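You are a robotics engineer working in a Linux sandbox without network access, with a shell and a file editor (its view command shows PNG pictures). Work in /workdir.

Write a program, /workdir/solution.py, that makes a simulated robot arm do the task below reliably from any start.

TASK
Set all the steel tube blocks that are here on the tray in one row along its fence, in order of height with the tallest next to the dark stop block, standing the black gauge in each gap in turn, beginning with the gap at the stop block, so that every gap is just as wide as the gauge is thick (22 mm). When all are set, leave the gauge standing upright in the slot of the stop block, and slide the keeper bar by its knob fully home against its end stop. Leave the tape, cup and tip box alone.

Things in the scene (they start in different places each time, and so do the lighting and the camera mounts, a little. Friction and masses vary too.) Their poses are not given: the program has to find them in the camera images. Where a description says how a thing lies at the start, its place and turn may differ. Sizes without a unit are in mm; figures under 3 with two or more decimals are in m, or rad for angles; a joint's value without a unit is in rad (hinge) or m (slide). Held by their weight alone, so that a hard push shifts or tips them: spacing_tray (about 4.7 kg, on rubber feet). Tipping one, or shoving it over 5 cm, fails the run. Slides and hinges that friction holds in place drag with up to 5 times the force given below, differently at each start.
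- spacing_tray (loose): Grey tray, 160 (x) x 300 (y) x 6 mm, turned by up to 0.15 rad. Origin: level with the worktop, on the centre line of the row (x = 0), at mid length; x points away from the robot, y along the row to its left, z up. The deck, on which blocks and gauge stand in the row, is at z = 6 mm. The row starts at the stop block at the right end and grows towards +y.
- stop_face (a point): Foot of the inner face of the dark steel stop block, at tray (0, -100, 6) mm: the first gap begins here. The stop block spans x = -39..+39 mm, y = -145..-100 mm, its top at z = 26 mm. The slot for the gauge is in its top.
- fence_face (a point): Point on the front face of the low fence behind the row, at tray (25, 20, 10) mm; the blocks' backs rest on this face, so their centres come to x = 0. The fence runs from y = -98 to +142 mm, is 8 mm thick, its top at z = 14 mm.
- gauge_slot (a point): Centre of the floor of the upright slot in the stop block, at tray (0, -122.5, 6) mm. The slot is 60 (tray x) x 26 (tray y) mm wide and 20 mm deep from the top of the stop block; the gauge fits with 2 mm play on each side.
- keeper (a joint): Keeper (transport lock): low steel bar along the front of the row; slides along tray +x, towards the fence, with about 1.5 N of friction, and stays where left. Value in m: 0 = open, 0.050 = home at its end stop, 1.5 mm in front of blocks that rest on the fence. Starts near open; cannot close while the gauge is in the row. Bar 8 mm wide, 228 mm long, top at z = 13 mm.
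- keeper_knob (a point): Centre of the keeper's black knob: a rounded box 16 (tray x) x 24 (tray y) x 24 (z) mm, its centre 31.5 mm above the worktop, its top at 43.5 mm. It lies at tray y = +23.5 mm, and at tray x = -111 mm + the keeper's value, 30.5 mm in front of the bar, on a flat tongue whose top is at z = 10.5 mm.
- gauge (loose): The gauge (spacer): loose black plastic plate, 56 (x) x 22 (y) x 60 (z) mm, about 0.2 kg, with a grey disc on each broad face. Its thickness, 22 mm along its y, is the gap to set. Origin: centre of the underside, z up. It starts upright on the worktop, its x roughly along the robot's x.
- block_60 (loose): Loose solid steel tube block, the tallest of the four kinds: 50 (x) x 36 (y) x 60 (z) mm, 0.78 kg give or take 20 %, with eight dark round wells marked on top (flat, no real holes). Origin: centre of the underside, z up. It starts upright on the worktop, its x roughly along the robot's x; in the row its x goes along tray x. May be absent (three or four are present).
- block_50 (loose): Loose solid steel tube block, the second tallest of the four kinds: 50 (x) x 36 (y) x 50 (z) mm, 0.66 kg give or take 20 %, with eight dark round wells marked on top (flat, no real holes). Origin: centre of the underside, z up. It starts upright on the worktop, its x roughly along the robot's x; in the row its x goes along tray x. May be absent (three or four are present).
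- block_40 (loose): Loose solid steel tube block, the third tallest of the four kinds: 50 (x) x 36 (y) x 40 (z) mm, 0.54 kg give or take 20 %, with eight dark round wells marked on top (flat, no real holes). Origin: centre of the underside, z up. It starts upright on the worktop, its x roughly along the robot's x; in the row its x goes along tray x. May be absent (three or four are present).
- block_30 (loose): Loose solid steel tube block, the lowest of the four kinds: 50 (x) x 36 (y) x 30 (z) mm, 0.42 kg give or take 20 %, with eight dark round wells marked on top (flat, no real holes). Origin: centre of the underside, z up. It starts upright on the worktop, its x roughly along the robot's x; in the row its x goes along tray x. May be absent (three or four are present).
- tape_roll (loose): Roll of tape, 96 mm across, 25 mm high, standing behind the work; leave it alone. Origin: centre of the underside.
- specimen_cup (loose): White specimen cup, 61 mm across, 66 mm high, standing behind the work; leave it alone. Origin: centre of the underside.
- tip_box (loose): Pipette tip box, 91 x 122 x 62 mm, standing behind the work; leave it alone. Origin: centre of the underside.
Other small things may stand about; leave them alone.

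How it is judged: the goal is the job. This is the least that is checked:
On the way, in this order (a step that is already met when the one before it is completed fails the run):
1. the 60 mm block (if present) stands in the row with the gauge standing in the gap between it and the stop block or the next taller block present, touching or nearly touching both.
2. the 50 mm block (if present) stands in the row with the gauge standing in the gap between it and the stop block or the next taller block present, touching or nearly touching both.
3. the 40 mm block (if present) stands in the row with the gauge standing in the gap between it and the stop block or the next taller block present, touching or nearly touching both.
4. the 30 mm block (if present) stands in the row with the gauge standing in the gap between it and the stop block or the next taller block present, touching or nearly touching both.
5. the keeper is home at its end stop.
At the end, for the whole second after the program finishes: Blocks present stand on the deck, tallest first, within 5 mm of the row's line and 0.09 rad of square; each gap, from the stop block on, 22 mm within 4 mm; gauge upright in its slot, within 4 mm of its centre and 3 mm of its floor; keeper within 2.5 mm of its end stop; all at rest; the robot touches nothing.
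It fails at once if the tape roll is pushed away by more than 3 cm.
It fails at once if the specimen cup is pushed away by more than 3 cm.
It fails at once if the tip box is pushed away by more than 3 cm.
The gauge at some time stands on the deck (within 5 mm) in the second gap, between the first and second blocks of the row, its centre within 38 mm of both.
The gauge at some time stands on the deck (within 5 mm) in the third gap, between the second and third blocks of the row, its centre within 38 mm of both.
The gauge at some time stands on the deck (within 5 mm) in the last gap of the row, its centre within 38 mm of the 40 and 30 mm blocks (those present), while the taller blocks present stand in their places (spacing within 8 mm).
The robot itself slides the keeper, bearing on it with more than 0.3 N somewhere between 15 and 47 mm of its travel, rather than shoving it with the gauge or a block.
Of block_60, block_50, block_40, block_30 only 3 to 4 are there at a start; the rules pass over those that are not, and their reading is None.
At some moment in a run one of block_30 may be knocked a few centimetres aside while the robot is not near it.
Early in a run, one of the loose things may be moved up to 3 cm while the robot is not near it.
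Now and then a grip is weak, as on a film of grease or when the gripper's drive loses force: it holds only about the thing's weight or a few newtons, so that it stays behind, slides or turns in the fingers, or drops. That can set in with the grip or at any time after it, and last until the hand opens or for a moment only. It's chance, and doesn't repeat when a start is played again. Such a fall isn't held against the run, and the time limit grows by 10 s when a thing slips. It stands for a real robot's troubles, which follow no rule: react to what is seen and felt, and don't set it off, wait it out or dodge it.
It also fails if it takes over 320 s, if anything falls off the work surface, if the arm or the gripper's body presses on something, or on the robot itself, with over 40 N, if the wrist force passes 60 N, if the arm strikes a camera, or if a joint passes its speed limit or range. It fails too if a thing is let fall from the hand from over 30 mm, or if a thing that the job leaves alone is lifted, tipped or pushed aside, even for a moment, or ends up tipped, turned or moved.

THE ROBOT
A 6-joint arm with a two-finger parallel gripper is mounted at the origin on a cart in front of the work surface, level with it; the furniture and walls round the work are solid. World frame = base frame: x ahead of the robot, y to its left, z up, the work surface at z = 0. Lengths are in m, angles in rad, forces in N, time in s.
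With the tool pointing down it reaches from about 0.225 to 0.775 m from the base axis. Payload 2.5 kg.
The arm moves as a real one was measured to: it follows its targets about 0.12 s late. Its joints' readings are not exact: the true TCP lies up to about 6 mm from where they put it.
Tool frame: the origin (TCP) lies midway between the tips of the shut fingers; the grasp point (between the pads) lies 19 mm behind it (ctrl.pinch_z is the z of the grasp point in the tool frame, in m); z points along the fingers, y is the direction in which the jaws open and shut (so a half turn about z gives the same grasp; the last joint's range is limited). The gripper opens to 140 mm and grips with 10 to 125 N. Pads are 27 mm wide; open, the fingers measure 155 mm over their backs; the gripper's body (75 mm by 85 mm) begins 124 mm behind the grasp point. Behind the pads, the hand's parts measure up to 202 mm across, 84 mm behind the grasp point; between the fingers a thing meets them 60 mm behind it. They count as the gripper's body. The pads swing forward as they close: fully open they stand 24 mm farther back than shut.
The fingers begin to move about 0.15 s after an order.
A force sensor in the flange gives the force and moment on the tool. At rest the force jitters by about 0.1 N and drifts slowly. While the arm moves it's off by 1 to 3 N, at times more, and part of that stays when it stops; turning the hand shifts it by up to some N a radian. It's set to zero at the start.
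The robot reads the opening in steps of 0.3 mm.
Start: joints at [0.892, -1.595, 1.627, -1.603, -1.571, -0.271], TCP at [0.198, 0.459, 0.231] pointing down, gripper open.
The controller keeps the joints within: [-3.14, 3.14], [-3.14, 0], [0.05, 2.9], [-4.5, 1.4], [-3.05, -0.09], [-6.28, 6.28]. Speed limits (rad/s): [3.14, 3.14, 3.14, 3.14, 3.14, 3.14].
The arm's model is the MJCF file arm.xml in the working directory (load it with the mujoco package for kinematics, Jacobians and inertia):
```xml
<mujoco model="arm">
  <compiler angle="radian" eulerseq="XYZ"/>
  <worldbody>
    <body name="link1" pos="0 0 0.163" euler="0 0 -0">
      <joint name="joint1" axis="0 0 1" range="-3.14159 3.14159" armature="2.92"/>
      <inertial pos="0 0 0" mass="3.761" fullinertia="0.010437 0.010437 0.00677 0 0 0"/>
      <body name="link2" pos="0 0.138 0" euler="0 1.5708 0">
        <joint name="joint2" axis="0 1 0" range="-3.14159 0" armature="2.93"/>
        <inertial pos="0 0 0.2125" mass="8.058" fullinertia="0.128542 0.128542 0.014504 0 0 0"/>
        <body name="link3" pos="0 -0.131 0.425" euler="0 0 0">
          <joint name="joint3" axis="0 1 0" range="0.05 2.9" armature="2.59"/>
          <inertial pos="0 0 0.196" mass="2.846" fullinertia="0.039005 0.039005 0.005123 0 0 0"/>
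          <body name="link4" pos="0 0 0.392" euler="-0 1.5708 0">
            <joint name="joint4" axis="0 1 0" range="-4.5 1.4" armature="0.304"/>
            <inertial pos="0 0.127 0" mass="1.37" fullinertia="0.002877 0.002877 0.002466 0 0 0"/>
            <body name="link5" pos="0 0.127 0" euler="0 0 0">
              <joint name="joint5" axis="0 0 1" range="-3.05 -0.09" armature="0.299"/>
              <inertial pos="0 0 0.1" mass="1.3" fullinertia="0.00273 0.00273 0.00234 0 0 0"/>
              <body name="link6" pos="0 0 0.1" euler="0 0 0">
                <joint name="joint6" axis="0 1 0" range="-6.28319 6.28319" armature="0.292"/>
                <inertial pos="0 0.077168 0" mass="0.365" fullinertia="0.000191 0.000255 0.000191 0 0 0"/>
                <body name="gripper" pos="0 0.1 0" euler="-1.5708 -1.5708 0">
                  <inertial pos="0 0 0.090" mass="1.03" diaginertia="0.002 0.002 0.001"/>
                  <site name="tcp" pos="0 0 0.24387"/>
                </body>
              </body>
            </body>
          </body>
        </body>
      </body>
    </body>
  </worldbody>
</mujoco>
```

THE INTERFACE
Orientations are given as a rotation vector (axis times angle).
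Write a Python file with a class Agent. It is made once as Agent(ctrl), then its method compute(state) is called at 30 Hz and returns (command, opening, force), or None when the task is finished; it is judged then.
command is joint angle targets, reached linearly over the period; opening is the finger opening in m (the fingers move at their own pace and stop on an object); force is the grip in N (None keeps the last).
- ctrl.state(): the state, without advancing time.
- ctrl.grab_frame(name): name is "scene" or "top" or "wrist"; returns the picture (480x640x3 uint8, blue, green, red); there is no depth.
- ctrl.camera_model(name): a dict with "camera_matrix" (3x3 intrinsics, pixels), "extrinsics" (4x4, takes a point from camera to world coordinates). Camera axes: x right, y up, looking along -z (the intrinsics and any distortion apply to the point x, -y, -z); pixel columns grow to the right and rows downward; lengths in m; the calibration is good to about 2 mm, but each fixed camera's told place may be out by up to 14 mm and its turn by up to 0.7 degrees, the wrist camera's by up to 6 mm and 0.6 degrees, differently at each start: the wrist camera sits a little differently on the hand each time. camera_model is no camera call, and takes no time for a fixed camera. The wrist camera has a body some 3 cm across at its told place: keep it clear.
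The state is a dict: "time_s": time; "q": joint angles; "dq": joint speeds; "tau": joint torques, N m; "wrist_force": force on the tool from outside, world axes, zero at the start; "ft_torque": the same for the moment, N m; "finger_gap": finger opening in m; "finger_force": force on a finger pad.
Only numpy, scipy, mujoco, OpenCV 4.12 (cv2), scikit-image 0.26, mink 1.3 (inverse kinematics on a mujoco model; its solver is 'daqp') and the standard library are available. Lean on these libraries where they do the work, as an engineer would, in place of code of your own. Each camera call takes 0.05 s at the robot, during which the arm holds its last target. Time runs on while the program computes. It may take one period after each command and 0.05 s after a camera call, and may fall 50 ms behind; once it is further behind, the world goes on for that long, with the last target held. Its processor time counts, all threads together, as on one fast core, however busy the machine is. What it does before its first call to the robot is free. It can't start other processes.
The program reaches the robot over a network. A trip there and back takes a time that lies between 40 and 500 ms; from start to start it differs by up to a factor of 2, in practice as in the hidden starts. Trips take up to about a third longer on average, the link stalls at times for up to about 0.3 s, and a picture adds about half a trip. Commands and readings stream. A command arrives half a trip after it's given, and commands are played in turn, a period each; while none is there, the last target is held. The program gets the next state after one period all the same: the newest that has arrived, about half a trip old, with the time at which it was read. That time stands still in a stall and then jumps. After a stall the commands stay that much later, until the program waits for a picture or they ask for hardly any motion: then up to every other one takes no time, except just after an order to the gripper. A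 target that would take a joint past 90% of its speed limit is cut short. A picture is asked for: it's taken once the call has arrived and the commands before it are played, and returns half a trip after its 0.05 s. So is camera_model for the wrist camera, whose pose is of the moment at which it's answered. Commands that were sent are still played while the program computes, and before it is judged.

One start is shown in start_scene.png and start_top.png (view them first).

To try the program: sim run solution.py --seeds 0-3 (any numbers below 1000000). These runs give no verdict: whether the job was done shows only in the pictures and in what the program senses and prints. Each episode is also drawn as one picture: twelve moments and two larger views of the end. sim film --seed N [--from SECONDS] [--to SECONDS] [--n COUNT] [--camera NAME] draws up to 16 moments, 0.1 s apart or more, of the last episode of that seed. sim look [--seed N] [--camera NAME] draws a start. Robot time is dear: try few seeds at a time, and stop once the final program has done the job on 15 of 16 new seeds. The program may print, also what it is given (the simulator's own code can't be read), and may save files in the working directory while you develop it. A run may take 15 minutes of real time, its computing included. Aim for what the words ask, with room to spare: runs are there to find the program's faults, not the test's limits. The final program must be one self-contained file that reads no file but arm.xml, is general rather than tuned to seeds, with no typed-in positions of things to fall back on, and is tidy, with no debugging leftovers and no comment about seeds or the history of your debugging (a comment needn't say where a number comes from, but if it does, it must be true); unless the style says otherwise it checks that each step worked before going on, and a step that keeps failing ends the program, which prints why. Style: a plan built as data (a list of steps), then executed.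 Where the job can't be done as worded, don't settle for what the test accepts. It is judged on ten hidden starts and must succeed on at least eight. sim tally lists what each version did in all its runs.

View /workdir/start_scene.png

View /workdir/start_top.png

```bash
cd /workdir; ls -la; cat arm.xml; sim --help; nproc; python -V
```

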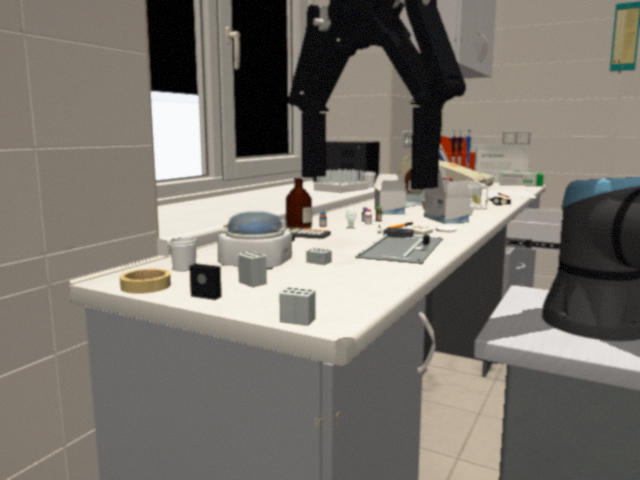

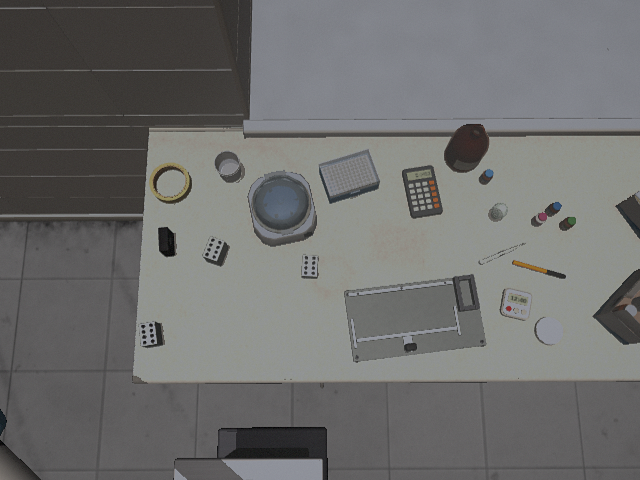

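```text
total 860
drwxr-xr-x  3 agent agent   4096 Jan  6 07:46 .
drwxr-xr-x 23 root  root    4096 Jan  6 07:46 ..
-rw-r--r--  1 agent agent   1910 Jan  1  1970 arm.xml
drwxr-xr-x  2 agent agent   4096 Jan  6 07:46 pics
-rw-r--r--  1 agent agent 450689 Jan  1  1970 start_scene.png
-rw-r--r--  1 agent agent 407058 Jan  1  1970 start_top.png
<mujoco model="arm">
  <compiler angle="radian" eulerseq="XYZ"/>
  <worldbody>
    <body name="link1" pos="0 0 0.163" euler="0 0 -0">
      <joint name="joint1" axis="0 0 1" range="-3.14159 3.14159" armature="2.92"/>
      <inertial pos="0 0 0" mass="3.761" fullinertia="0.010437 0.010437 0.00677 0 0 0"/>
      <body name="link2" pos="0 0.138 0" euler="0 1.5708 0">
        <joint name="joint2" axis="0 1 0" range="-3.14159 0" armature="2.93"/>
        <inertial pos="0 0 0.2125" mass="8.058" fullinertia="0.128542 0.128542 0.014504 0 0 0"/>
        <body name="link3" pos="0 -0.131 0.425" euler="0 0 0">
          <joint name="joint3" axis="0 1 0" range="0.05 2.9" armature="2.59"/>
          <inertial pos="0 0 0.196" mass="2.846" fullinertia="0.039005 0.039005 0.005123 0 0 0"/>
          <body name="link4" pos="0 0 0.392" euler="-0 1.5708 0">
            <joint name="joint4" axis="0 1 0" range="-4.5 1.4" armature="0.304"/>
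            <inertial pos="0 0.127 0" mass="1.37" fullinertia="0.002877 0.002877 0.002466 0 0 0"/>
            <body name="link5" pos="0 0.127 0" euler="0 0 0">
              <joint name="joint5" axis="0 0 1" range="-3.05 -0.09" armature="0.299"/>
              <inertial pos="0 0 0.1" mass="1.3" fullinertia="0.00273 0.00273 0.00234 0 0 0"/>
              <body name="link6" pos="0 0 0.1" euler="0 0 0">
                <joint name="joint6" axis="0 1 0" range="-6.28319 6.28319" armature="0.292"/>
                <inertial pos="0 0.077168 0" mass="0.365" fullinertia="0.000191 0.000255 0.000191 0 0 0"/>
                <body name="gripper" pos="0 0.1 0" euler="-1.5708 -1.5708 0">
                  <inertial pos="0 0 0.090" mass="1.03" diaginertia="0.002 0.002 0.001"/>
                  <site name="tcp" pos="0 0 0.24387"/>
                </body>
              </body>
            </body>
          </body>
        </body>
      </body>
    </body>
  </worldbody>
</mujoco>usage: sim [-h] {run,look,film,tally} ...

positional arguments:
  {run,look,film,tally}

options:
  -h, --help            show this help message and exit
4
Python 3.13.15
```

```bash
cd /workdir; sim run --help; sim look --help; sim film --help; for s in 1 2 3 4 5 6; do sim look --seed $s --camera top; done; sim look --seed 1 --camera wrist; ls pics
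```

```text
usage: sim run [-h] [--seeds SEEDS] [--film] program

positional arguments:
  program

options:
  -h, --help     show this help message and exit
  --seeds SEEDS
  --film
usage: sim look [-h] [--seed SEED] [--camera CAMERA]

options:
  -h, --help       show this help message and exit
  --seed SEED
  --camera CAMERA
usage: sim film [-h] [--seed SEED] [--from START] [--to STOP] [--n N]
                [--camera CAMERA]

options:
  -h, --help       show this help message and exit
  --seed SEED
  --from START
  --to STOP
  --n N
  --camera CAMERA
picture: /workdir/pics/look_1.png
picture: /workdir/pics/look_2.png
picture: /workdir/pics/look_3.png
picture: /workdir/pics/look_4.png
picture: /workdir/pics/look_5.png
picture: /workdir/pics/look_6.png
picture: /workdir/pics/look_7.png
look_1.png
look_2.png
look_3.png
look_4.png
look_5.png
look_6.png
look_7.png
```

```bash
cd /workdir; python -c "
import cv2,numpy as np
im=[cv2.imread(f'pics/look_{i}.png') for i in range(1,8)]
print([i.shape for i in im])
cv2.imwrite('m.png',np.vstack([np.hstack(im[0:3]),np.hstack(im[3:6])]))"
```

View /workdir/m.png

View /workdir/pics/look_7.png

```text
[(480, 640, 3), (480, 640, 3), (480, 640, 3), (480, 640, 3), (480, 640, 3), (480, 640, 3), (480, 640, 3)]
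```

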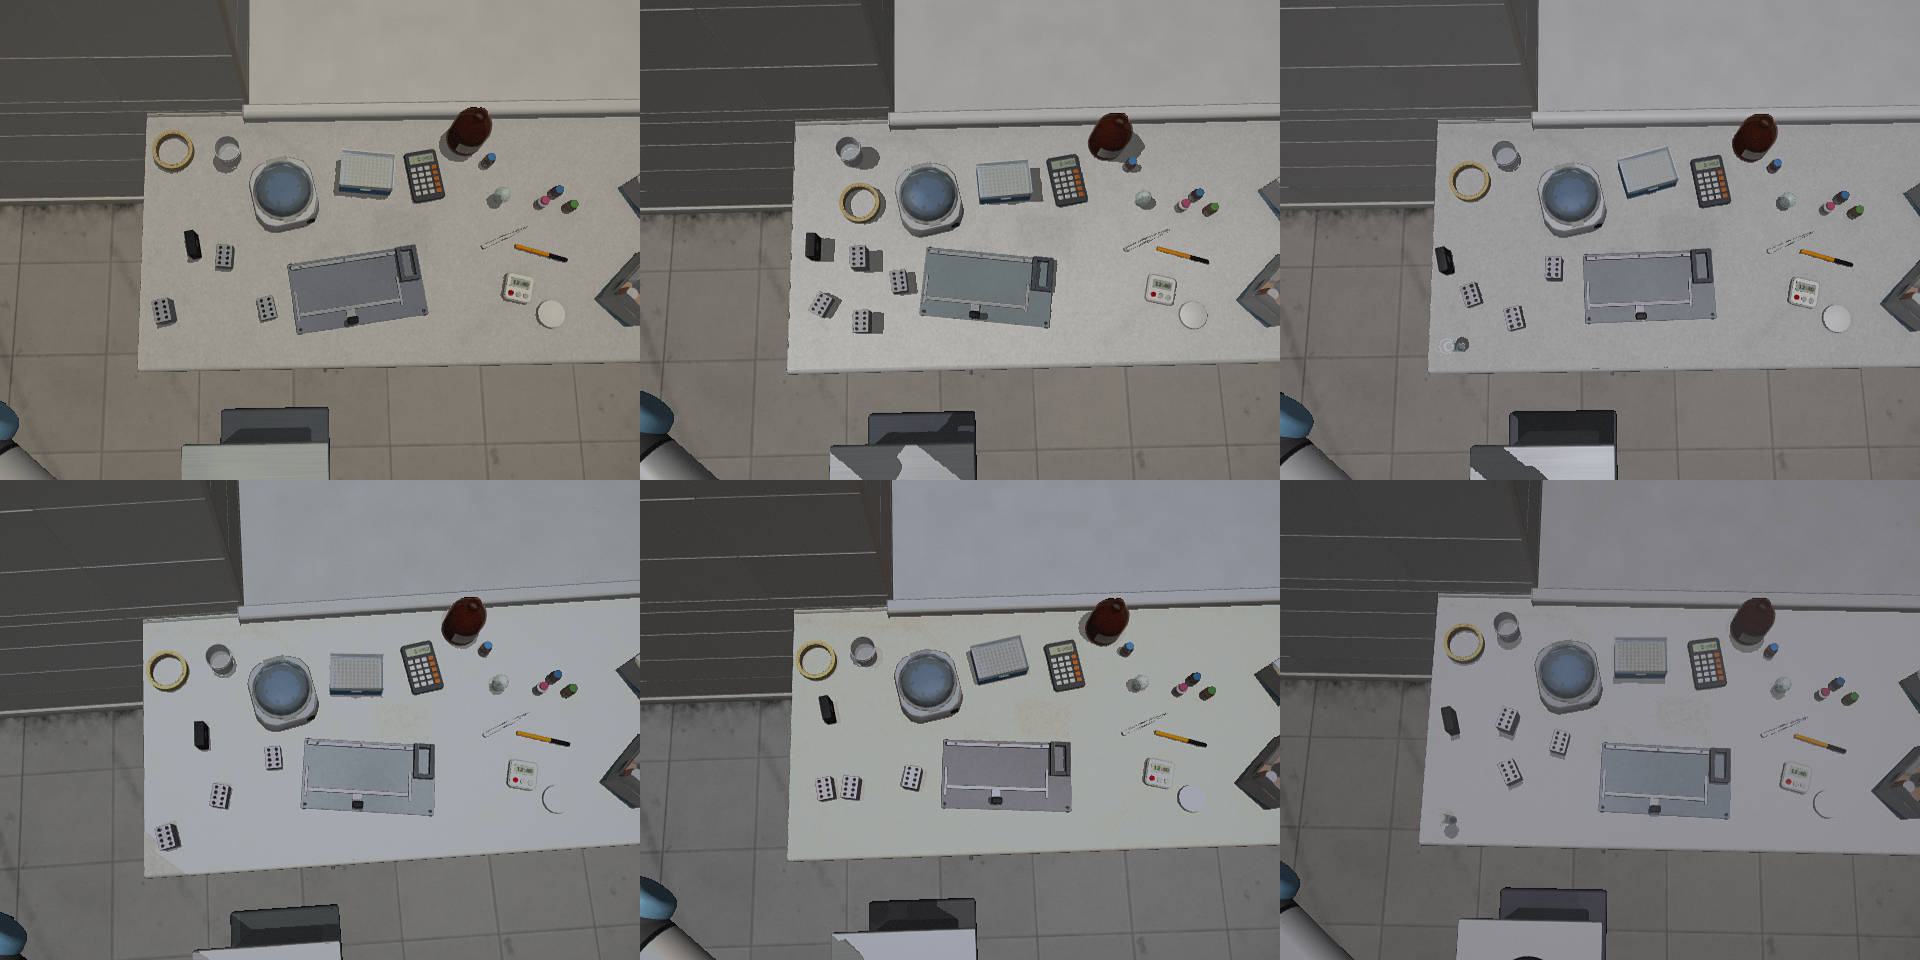

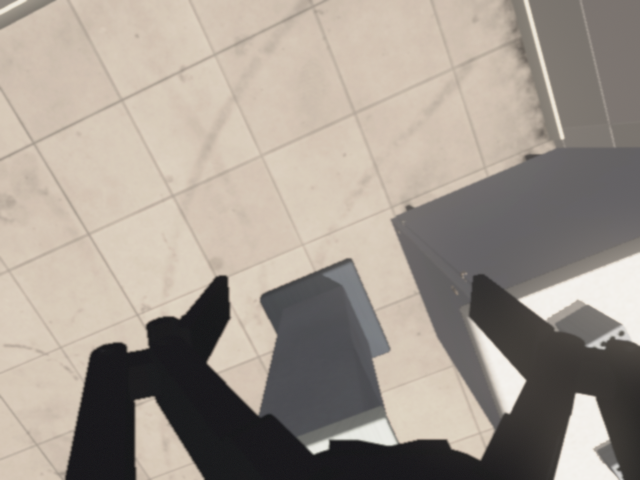

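```bash
cd /workdir; mkdir -p dev data; cat > dev/ex1.py <<'E'
import numpy as np, mujoco, cv2, pickle, time
from scipy.spatial.transform import Rotation as Rot
class Agent:
    def __init__(s,ctrl):
        s.c=ctrl; s.m=mujoco.MjModel.from_xml_path('arm.xml'); s.d=mujoco.MjData(s.m); s.g=s.run()
    def fk(s,q):
        s.d.qpos[:]=q; mujoco.mj_kinematics(s.m,s.d); mujoco.mj_comPos(s.m,s.d)
        T=np.eye(4); T[:3,:3]=s.d.site_xmat[0].reshape(3,3); T[:3,3]=s.d.site_xpos[0]; return T
    def ik(s,T,q):
        q=q.copy()
        for i in range(50):
            A=s.fk(q); e=np.r_[T[:3,3]-A[:3,3],Rot.from_matrix(T[:3,:3]@A[:3,:3].T).as_rotvec()]
            if np.abs(e).max()<1e-6: break
            J=np.zeros((6,6)); mujoco.mj_jacSite(s.m,s.d,J[:3],J[3:],0)
            dq=np.linalg.solve(J,e); q+=dq*min(1,0.3/np.abs(dq).max())
        return q
    def pose(s,x,y,z,yaw):
        T=np.eye(4); T[:3,:3]=Rot.from_euler('z',yaw).as_matrix()@np.array([[0,1,0],[1,0,0],[0,0,-1.]]); T[:3,3]=x,y,z; return T
    def go(s,T,dur):
        q1=s.ik(T,s.q); q0=s.q.copy(); n=int(dur*30)
        for i in range(n):
            u=(i+1)/n; u=u**3*(10-15*u+6*u*u); s.q=q0+(q1-q0)*u; yield
        for i in range(15): yield
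    def snap(s,names=('wrist',)):
        for n in names:
            t0=s.c.state()['time_s']; im=s.c.grab_frame(n); st=s.c.state(); cm=s.c.camera_model(n)
            print(n,t0,st['time_s'],s.c.state()['time_s'],np.round(st['q']-s.q,5),st['wrist_force'].round(2),st['finger_gap'])
            s.rec.append(dict(n=n,im=im,cm=cm,st=st,q=s.q.copy(),T=s.fk(st['q'])))
            if n=='wrist': print((np.linalg.inv(s.fk(st['q']))@cm['extrinsics']).round(5))
    def run(s):
        np.set_printoptions(suppress=True,precision=5)
        s.rec=[]; s.q=np.array(s.c.state()['q']); s.o=.14
        print(s.c.state(), s.c.pinch_z,[a for a in dir(s.c) if a[0]!='_']); print(s.fk(s.q))
        for n in ('scene','top','wrist'): print(n,s.c.camera_model(n))
        s.snap(('top','scene','wrist'))
        for p in [(.45,.25,.2,0),(.45,.1,.2,0),(.45,-.1,.2,0),(.45,-.1,.12,0),(.45,-.2,.12,0),(.45,.2,.12,0),(.45,.2,.12,1.57),(.45,-.15,.12,1.57)]:
            yield from s.go(s.pose(*p),2); print(p,s.q); s.snap()
        s.o=.05
        for i in range(45): yield
        s.snap()
        s.o=.0
        for i in range(45): yield
        s.snap()
        pickle.dump(s.rec,open(f'data/ex1_{int(time.time())}.pk','wb'))
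    def compute(s,st):
        s.st=st
        try: next(s.g)
        except StopIteration: return None
        return s.q,s.o,40
E
sim run dev/ex1.py --seeds 2; ls data pics
```

```text
seed 2: ran (26.76 s)
  peaks (forces smoothed over 0.04 s; joint_speed as a share of its limit): {'wrist_N': 0.88, 'joint_speed': 0.46}
  printed:
    {'time_s': 0.0, 'q': array([ 0.89171, -1.5945 ,  1.6272 , -1.6035 , -1.5708 , -0.2713 ]), 'dq': array([-0.00082, -0.00128,  0.00203,  0.00101,  0.00244, -0.00259]), 'tau': array([  0.00521, -22.77831, -23.69986,  -2.63992,  -0.0016 ,  -0.00427]), 'wrist_force': array([0., 0., 0.]), 'ft_torque': array([-0.00011,  0.00107,  0.00081]), 'finger_force': 0.0, 'finger_gap': 0.13992} -0.0188 ['Unreachable', 'camera_model', 'grab_frame', 'pinch_z', 'state']
    [[ 0.39658  0.918    0.       0.19829]
     [ 0.918   -0.39658 -0.00001  0.45901]
     [-0.       0.00001 -1.       0.23119]
     [ 0.       0.       0.       1.     ]]
    scene {'camera_matrix': array([[528.34873,   0.     , 314.81082],
           [  0.     , 528.34873, 229.37965],
           [  0.     ,   0.     ,   1.     ]]), 'extrinsics': array([[-0.87399,  0.10851, -0.47368, -0.00394],
           [-0.48595, -0.1951 ,  0.85193,  0.90424],
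           [ 0.00003,  0.97476,  0.22324,  0.30482],
           [ 0.     ,  0.     ,  0.     ,  1.     ]])}
    top {'camera_matrix': array([[587.68873,   0.     , 316.5343 ],
           [  0.     , 587.68873, 247.32839],
           [  0.     ,   0.     ,   1.     ]]), 'extrinsics': array([[-0.02572,  0.97848, -0.20474,  0.31801],
           [-0.99962, -0.02721, -0.00448, -0.13545],
           [-0.00996,  0.20455,  0.97881,  1.36832],
           [ 0.     ,  0.     ,  0.     ,  1.     ]])}
    wrist {'camera_matrix': array([[366.18542,   0.     , 320.13573],
           [  0.     , 366.18542, 239.49406],
           [  0.     ,   0.     ,   1.     ]]), 'extrinsics': array([[ 0.91819,  0.3845 ,  0.09537,  0.21077],
           [-0.39615,  0.891  ,  0.2218 ,  0.54141],
           [ 0.00031, -0.24143,  0.97042,  0.45441],
           [ 0.     ,  0.     ,  0.     ,  1.     ]])}
    top 0.0333 0.2917 0.2917 [-0.00001  0.       0.       0.       0.       0.     ] [0.1  0.17 0.13] 0.13992
    scene 0.2917 0.4 0.4 [-0.00001  0.       0.       0.       0.       0.     ] [ 0.18 -0.12  0.09] 0.13992
    wrist 0.4 0.525 0.575 [-0.00001  0.       0.       0.       0.       0.     ] [-0.15 -0.16  0.05] 0.13992
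    [[ 0.00048  0.97042  0.24143  0.08059]
     [ 1.      -0.0004  -0.00041 -0.02123]
     [-0.0003   0.24143 -0.97042 -0.22322]
     [ 0.       0.       0.       1.     ]]
    (0.45, 0.25, 0.2, 0) [ 0.24376 -1.55311  1.66575 -1.68344 -1.5708  -1.32703]
    wrist 3.0667 3.1917 3.25 [-0.       0.00001 -0.      -0.      -0.       0.     ] [0.21 0.53 0.25] 0.13992
    [[ 0.00048  0.97042  0.24143  0.08059]
     [ 1.      -0.00039 -0.00041 -0.02123]
     [-0.0003   0.24143 -0.97042 -0.22322]
     [ 0.       0.       0.       1.     ]]
    (0.45, 0.1, 0.2, 0) [-0.07627 -1.68575  1.79136 -1.67641 -1.5708  -1.64707]
    wrist 5.7417 5.875 5.9333 [ 0.      -0.       0.       0.      -0.       0.00001] [-0.12  0.82  0.24] 0.13992
    [[ 0.00048  0.97042  0.24143  0.08059]
     [ 1.      -0.00039 -0.00041 -0.02122]
     [-0.00031  0.24143 -0.97042 -0.22322]
     [ 0.       0.       0.       1.     ]]
    (0.45, -0.1, 0.2, 0) [-0.51361 -1.68574  1.79136 -1.67641 -1.5708  -2.08441]
    wrist 8.4333 8.55 8.6083 [ 0.      -0.       0.       0.      -0.      -0.00001] [0.26 0.51 0.11] 0.13992
    [[ 0.00047  0.97042  0.24144  0.08059]
     [ 1.      -0.00038 -0.00041 -0.02122]
     [-0.00031  0.24144 -0.97042 -0.22322]
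     [ 0.       0.       0.       1.     ]]
    (0.45, -0.1, 0.12, 0) [-0.51361 -1.64412  1.96325 -1.88993 -1.5708  -2.08441]
    wrist 11.1 11.2417 11.2833 [ 0.       0.       0.00001  0.      -0.       0.00001] [0.42 0.1  0.25] 0.13992
    [[ 0.00048  0.97042  0.24144  0.08059]
     [ 1.      -0.00039 -0.00042 -0.02122]
     [-0.00032  0.24144 -0.97042 -0.22322]
     [ 0.       0.       0.       1.     ]]
    (0.45, -0.2, 0.12, 0) [-0.69381 -1.56602  1.88821 -1.89299 -1.5708  -2.2646 ]
    wrist 13.7917 13.9167 13.9667 [-0.      -0.       0.00001 -0.      -0.       0.     ] [0.15 0.54 0.  ] 0.13992
    [[ 0.00048  0.97042  0.24144  0.08059]
     [ 1.      -0.00039 -0.00041 -0.02122]
     [-0.0003   0.24144 -0.97042 -0.22322]
     [ 0.       0.       0.       1.     ]]
    (0.45, 0.2, 0.12, 0) [ 0.14264 -1.56602  1.88821 -1.89299 -1.5708  -1.42816]
    wrist 16.4667 16.6 16.6417 [-0.      -0.       0.00001 -0.      -0.       0.     ] [0.31 0.04 0.14] 0.13992
    [[ 0.00048  0.97042  0.24143  0.08059]
     [ 1.      -0.00039 -0.00041 -0.02122]
     [-0.0003   0.24143 -0.97042 -0.22322]
     [ 0.       0.       0.       1.     ]]
    (0.45, 0.2, 0.12, 1.57) [ 0.14264 -1.56602  1.88821 -1.89299 -1.5708  -2.99816]
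    wrist 18.9667 19.3417 19.3833 [-0.00001 -0.       0.00001  0.      -0.       0.     ] [-0.74  1.6  -0.03] 0.13992
    [[ 0.00048  0.97041  0.24144  0.08059]
     [ 1.      -0.0004  -0.00041 -0.02122]
     [-0.0003   0.24144 -0.97041 -0.22322]
     [ 0.       0.       0.       1.     ]]
    (0.45, -0.15, 0.12, 1.57) [-0.60815 -1.61062  1.93192 -1.8921  -1.5708  -3.74894]
    wrist 21.8917 22.025 22.0667 [-0.       0.       0.       0.      -0.       0.00001] [-1.04  1.57  0.21] 0.13992
    [[ 0.00048  0.97041  0.24144  0.08059]
     [ 1.      -0.0004  -0.0004  -0.02122]
     [-0.00029  0.24144 -0.97041 -0.22322]
     [ 0.       0.       0.       1.     ]]
    wrist 23.575 23.6917 23.7417 [-0.       0.       0.       0.      -0.       0.00001] [-1.05  1.57  0.22] 0.050085
    [[ 0.00048  0.97041  0.24144  0.08059]
     [ 1.      -0.0004  -0.0004  -0.02122]
     [-0.00029  0.24144 -0.97041 -0.22322]
     [ 0.       0.       0.       1.     ]]
    wrist 25.2417 25.3833 25.4417 [-0.       0.       0.       0.      -0.       0.00001] [-0.76  1.58  0.29] 0.0
    [[ 0.00048  0.97041  0.24144  0.08059]
     [ 1.      -0.0004  -0.0004  -0.02122]
     [-0.00029  0.24144 -0.97041 -0.22322]
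     [ 0.       0.       0.       1.     ]]
seed 2 drawn, picture: /workdir/pics/film_1_2.png
1 run
data:
ex1_1799221755.pk

pics:
film_1_2.png
look_1.png
look_2.png
look_3.png
look_4.png
look_5.png
look_6.png
look_7.png
```

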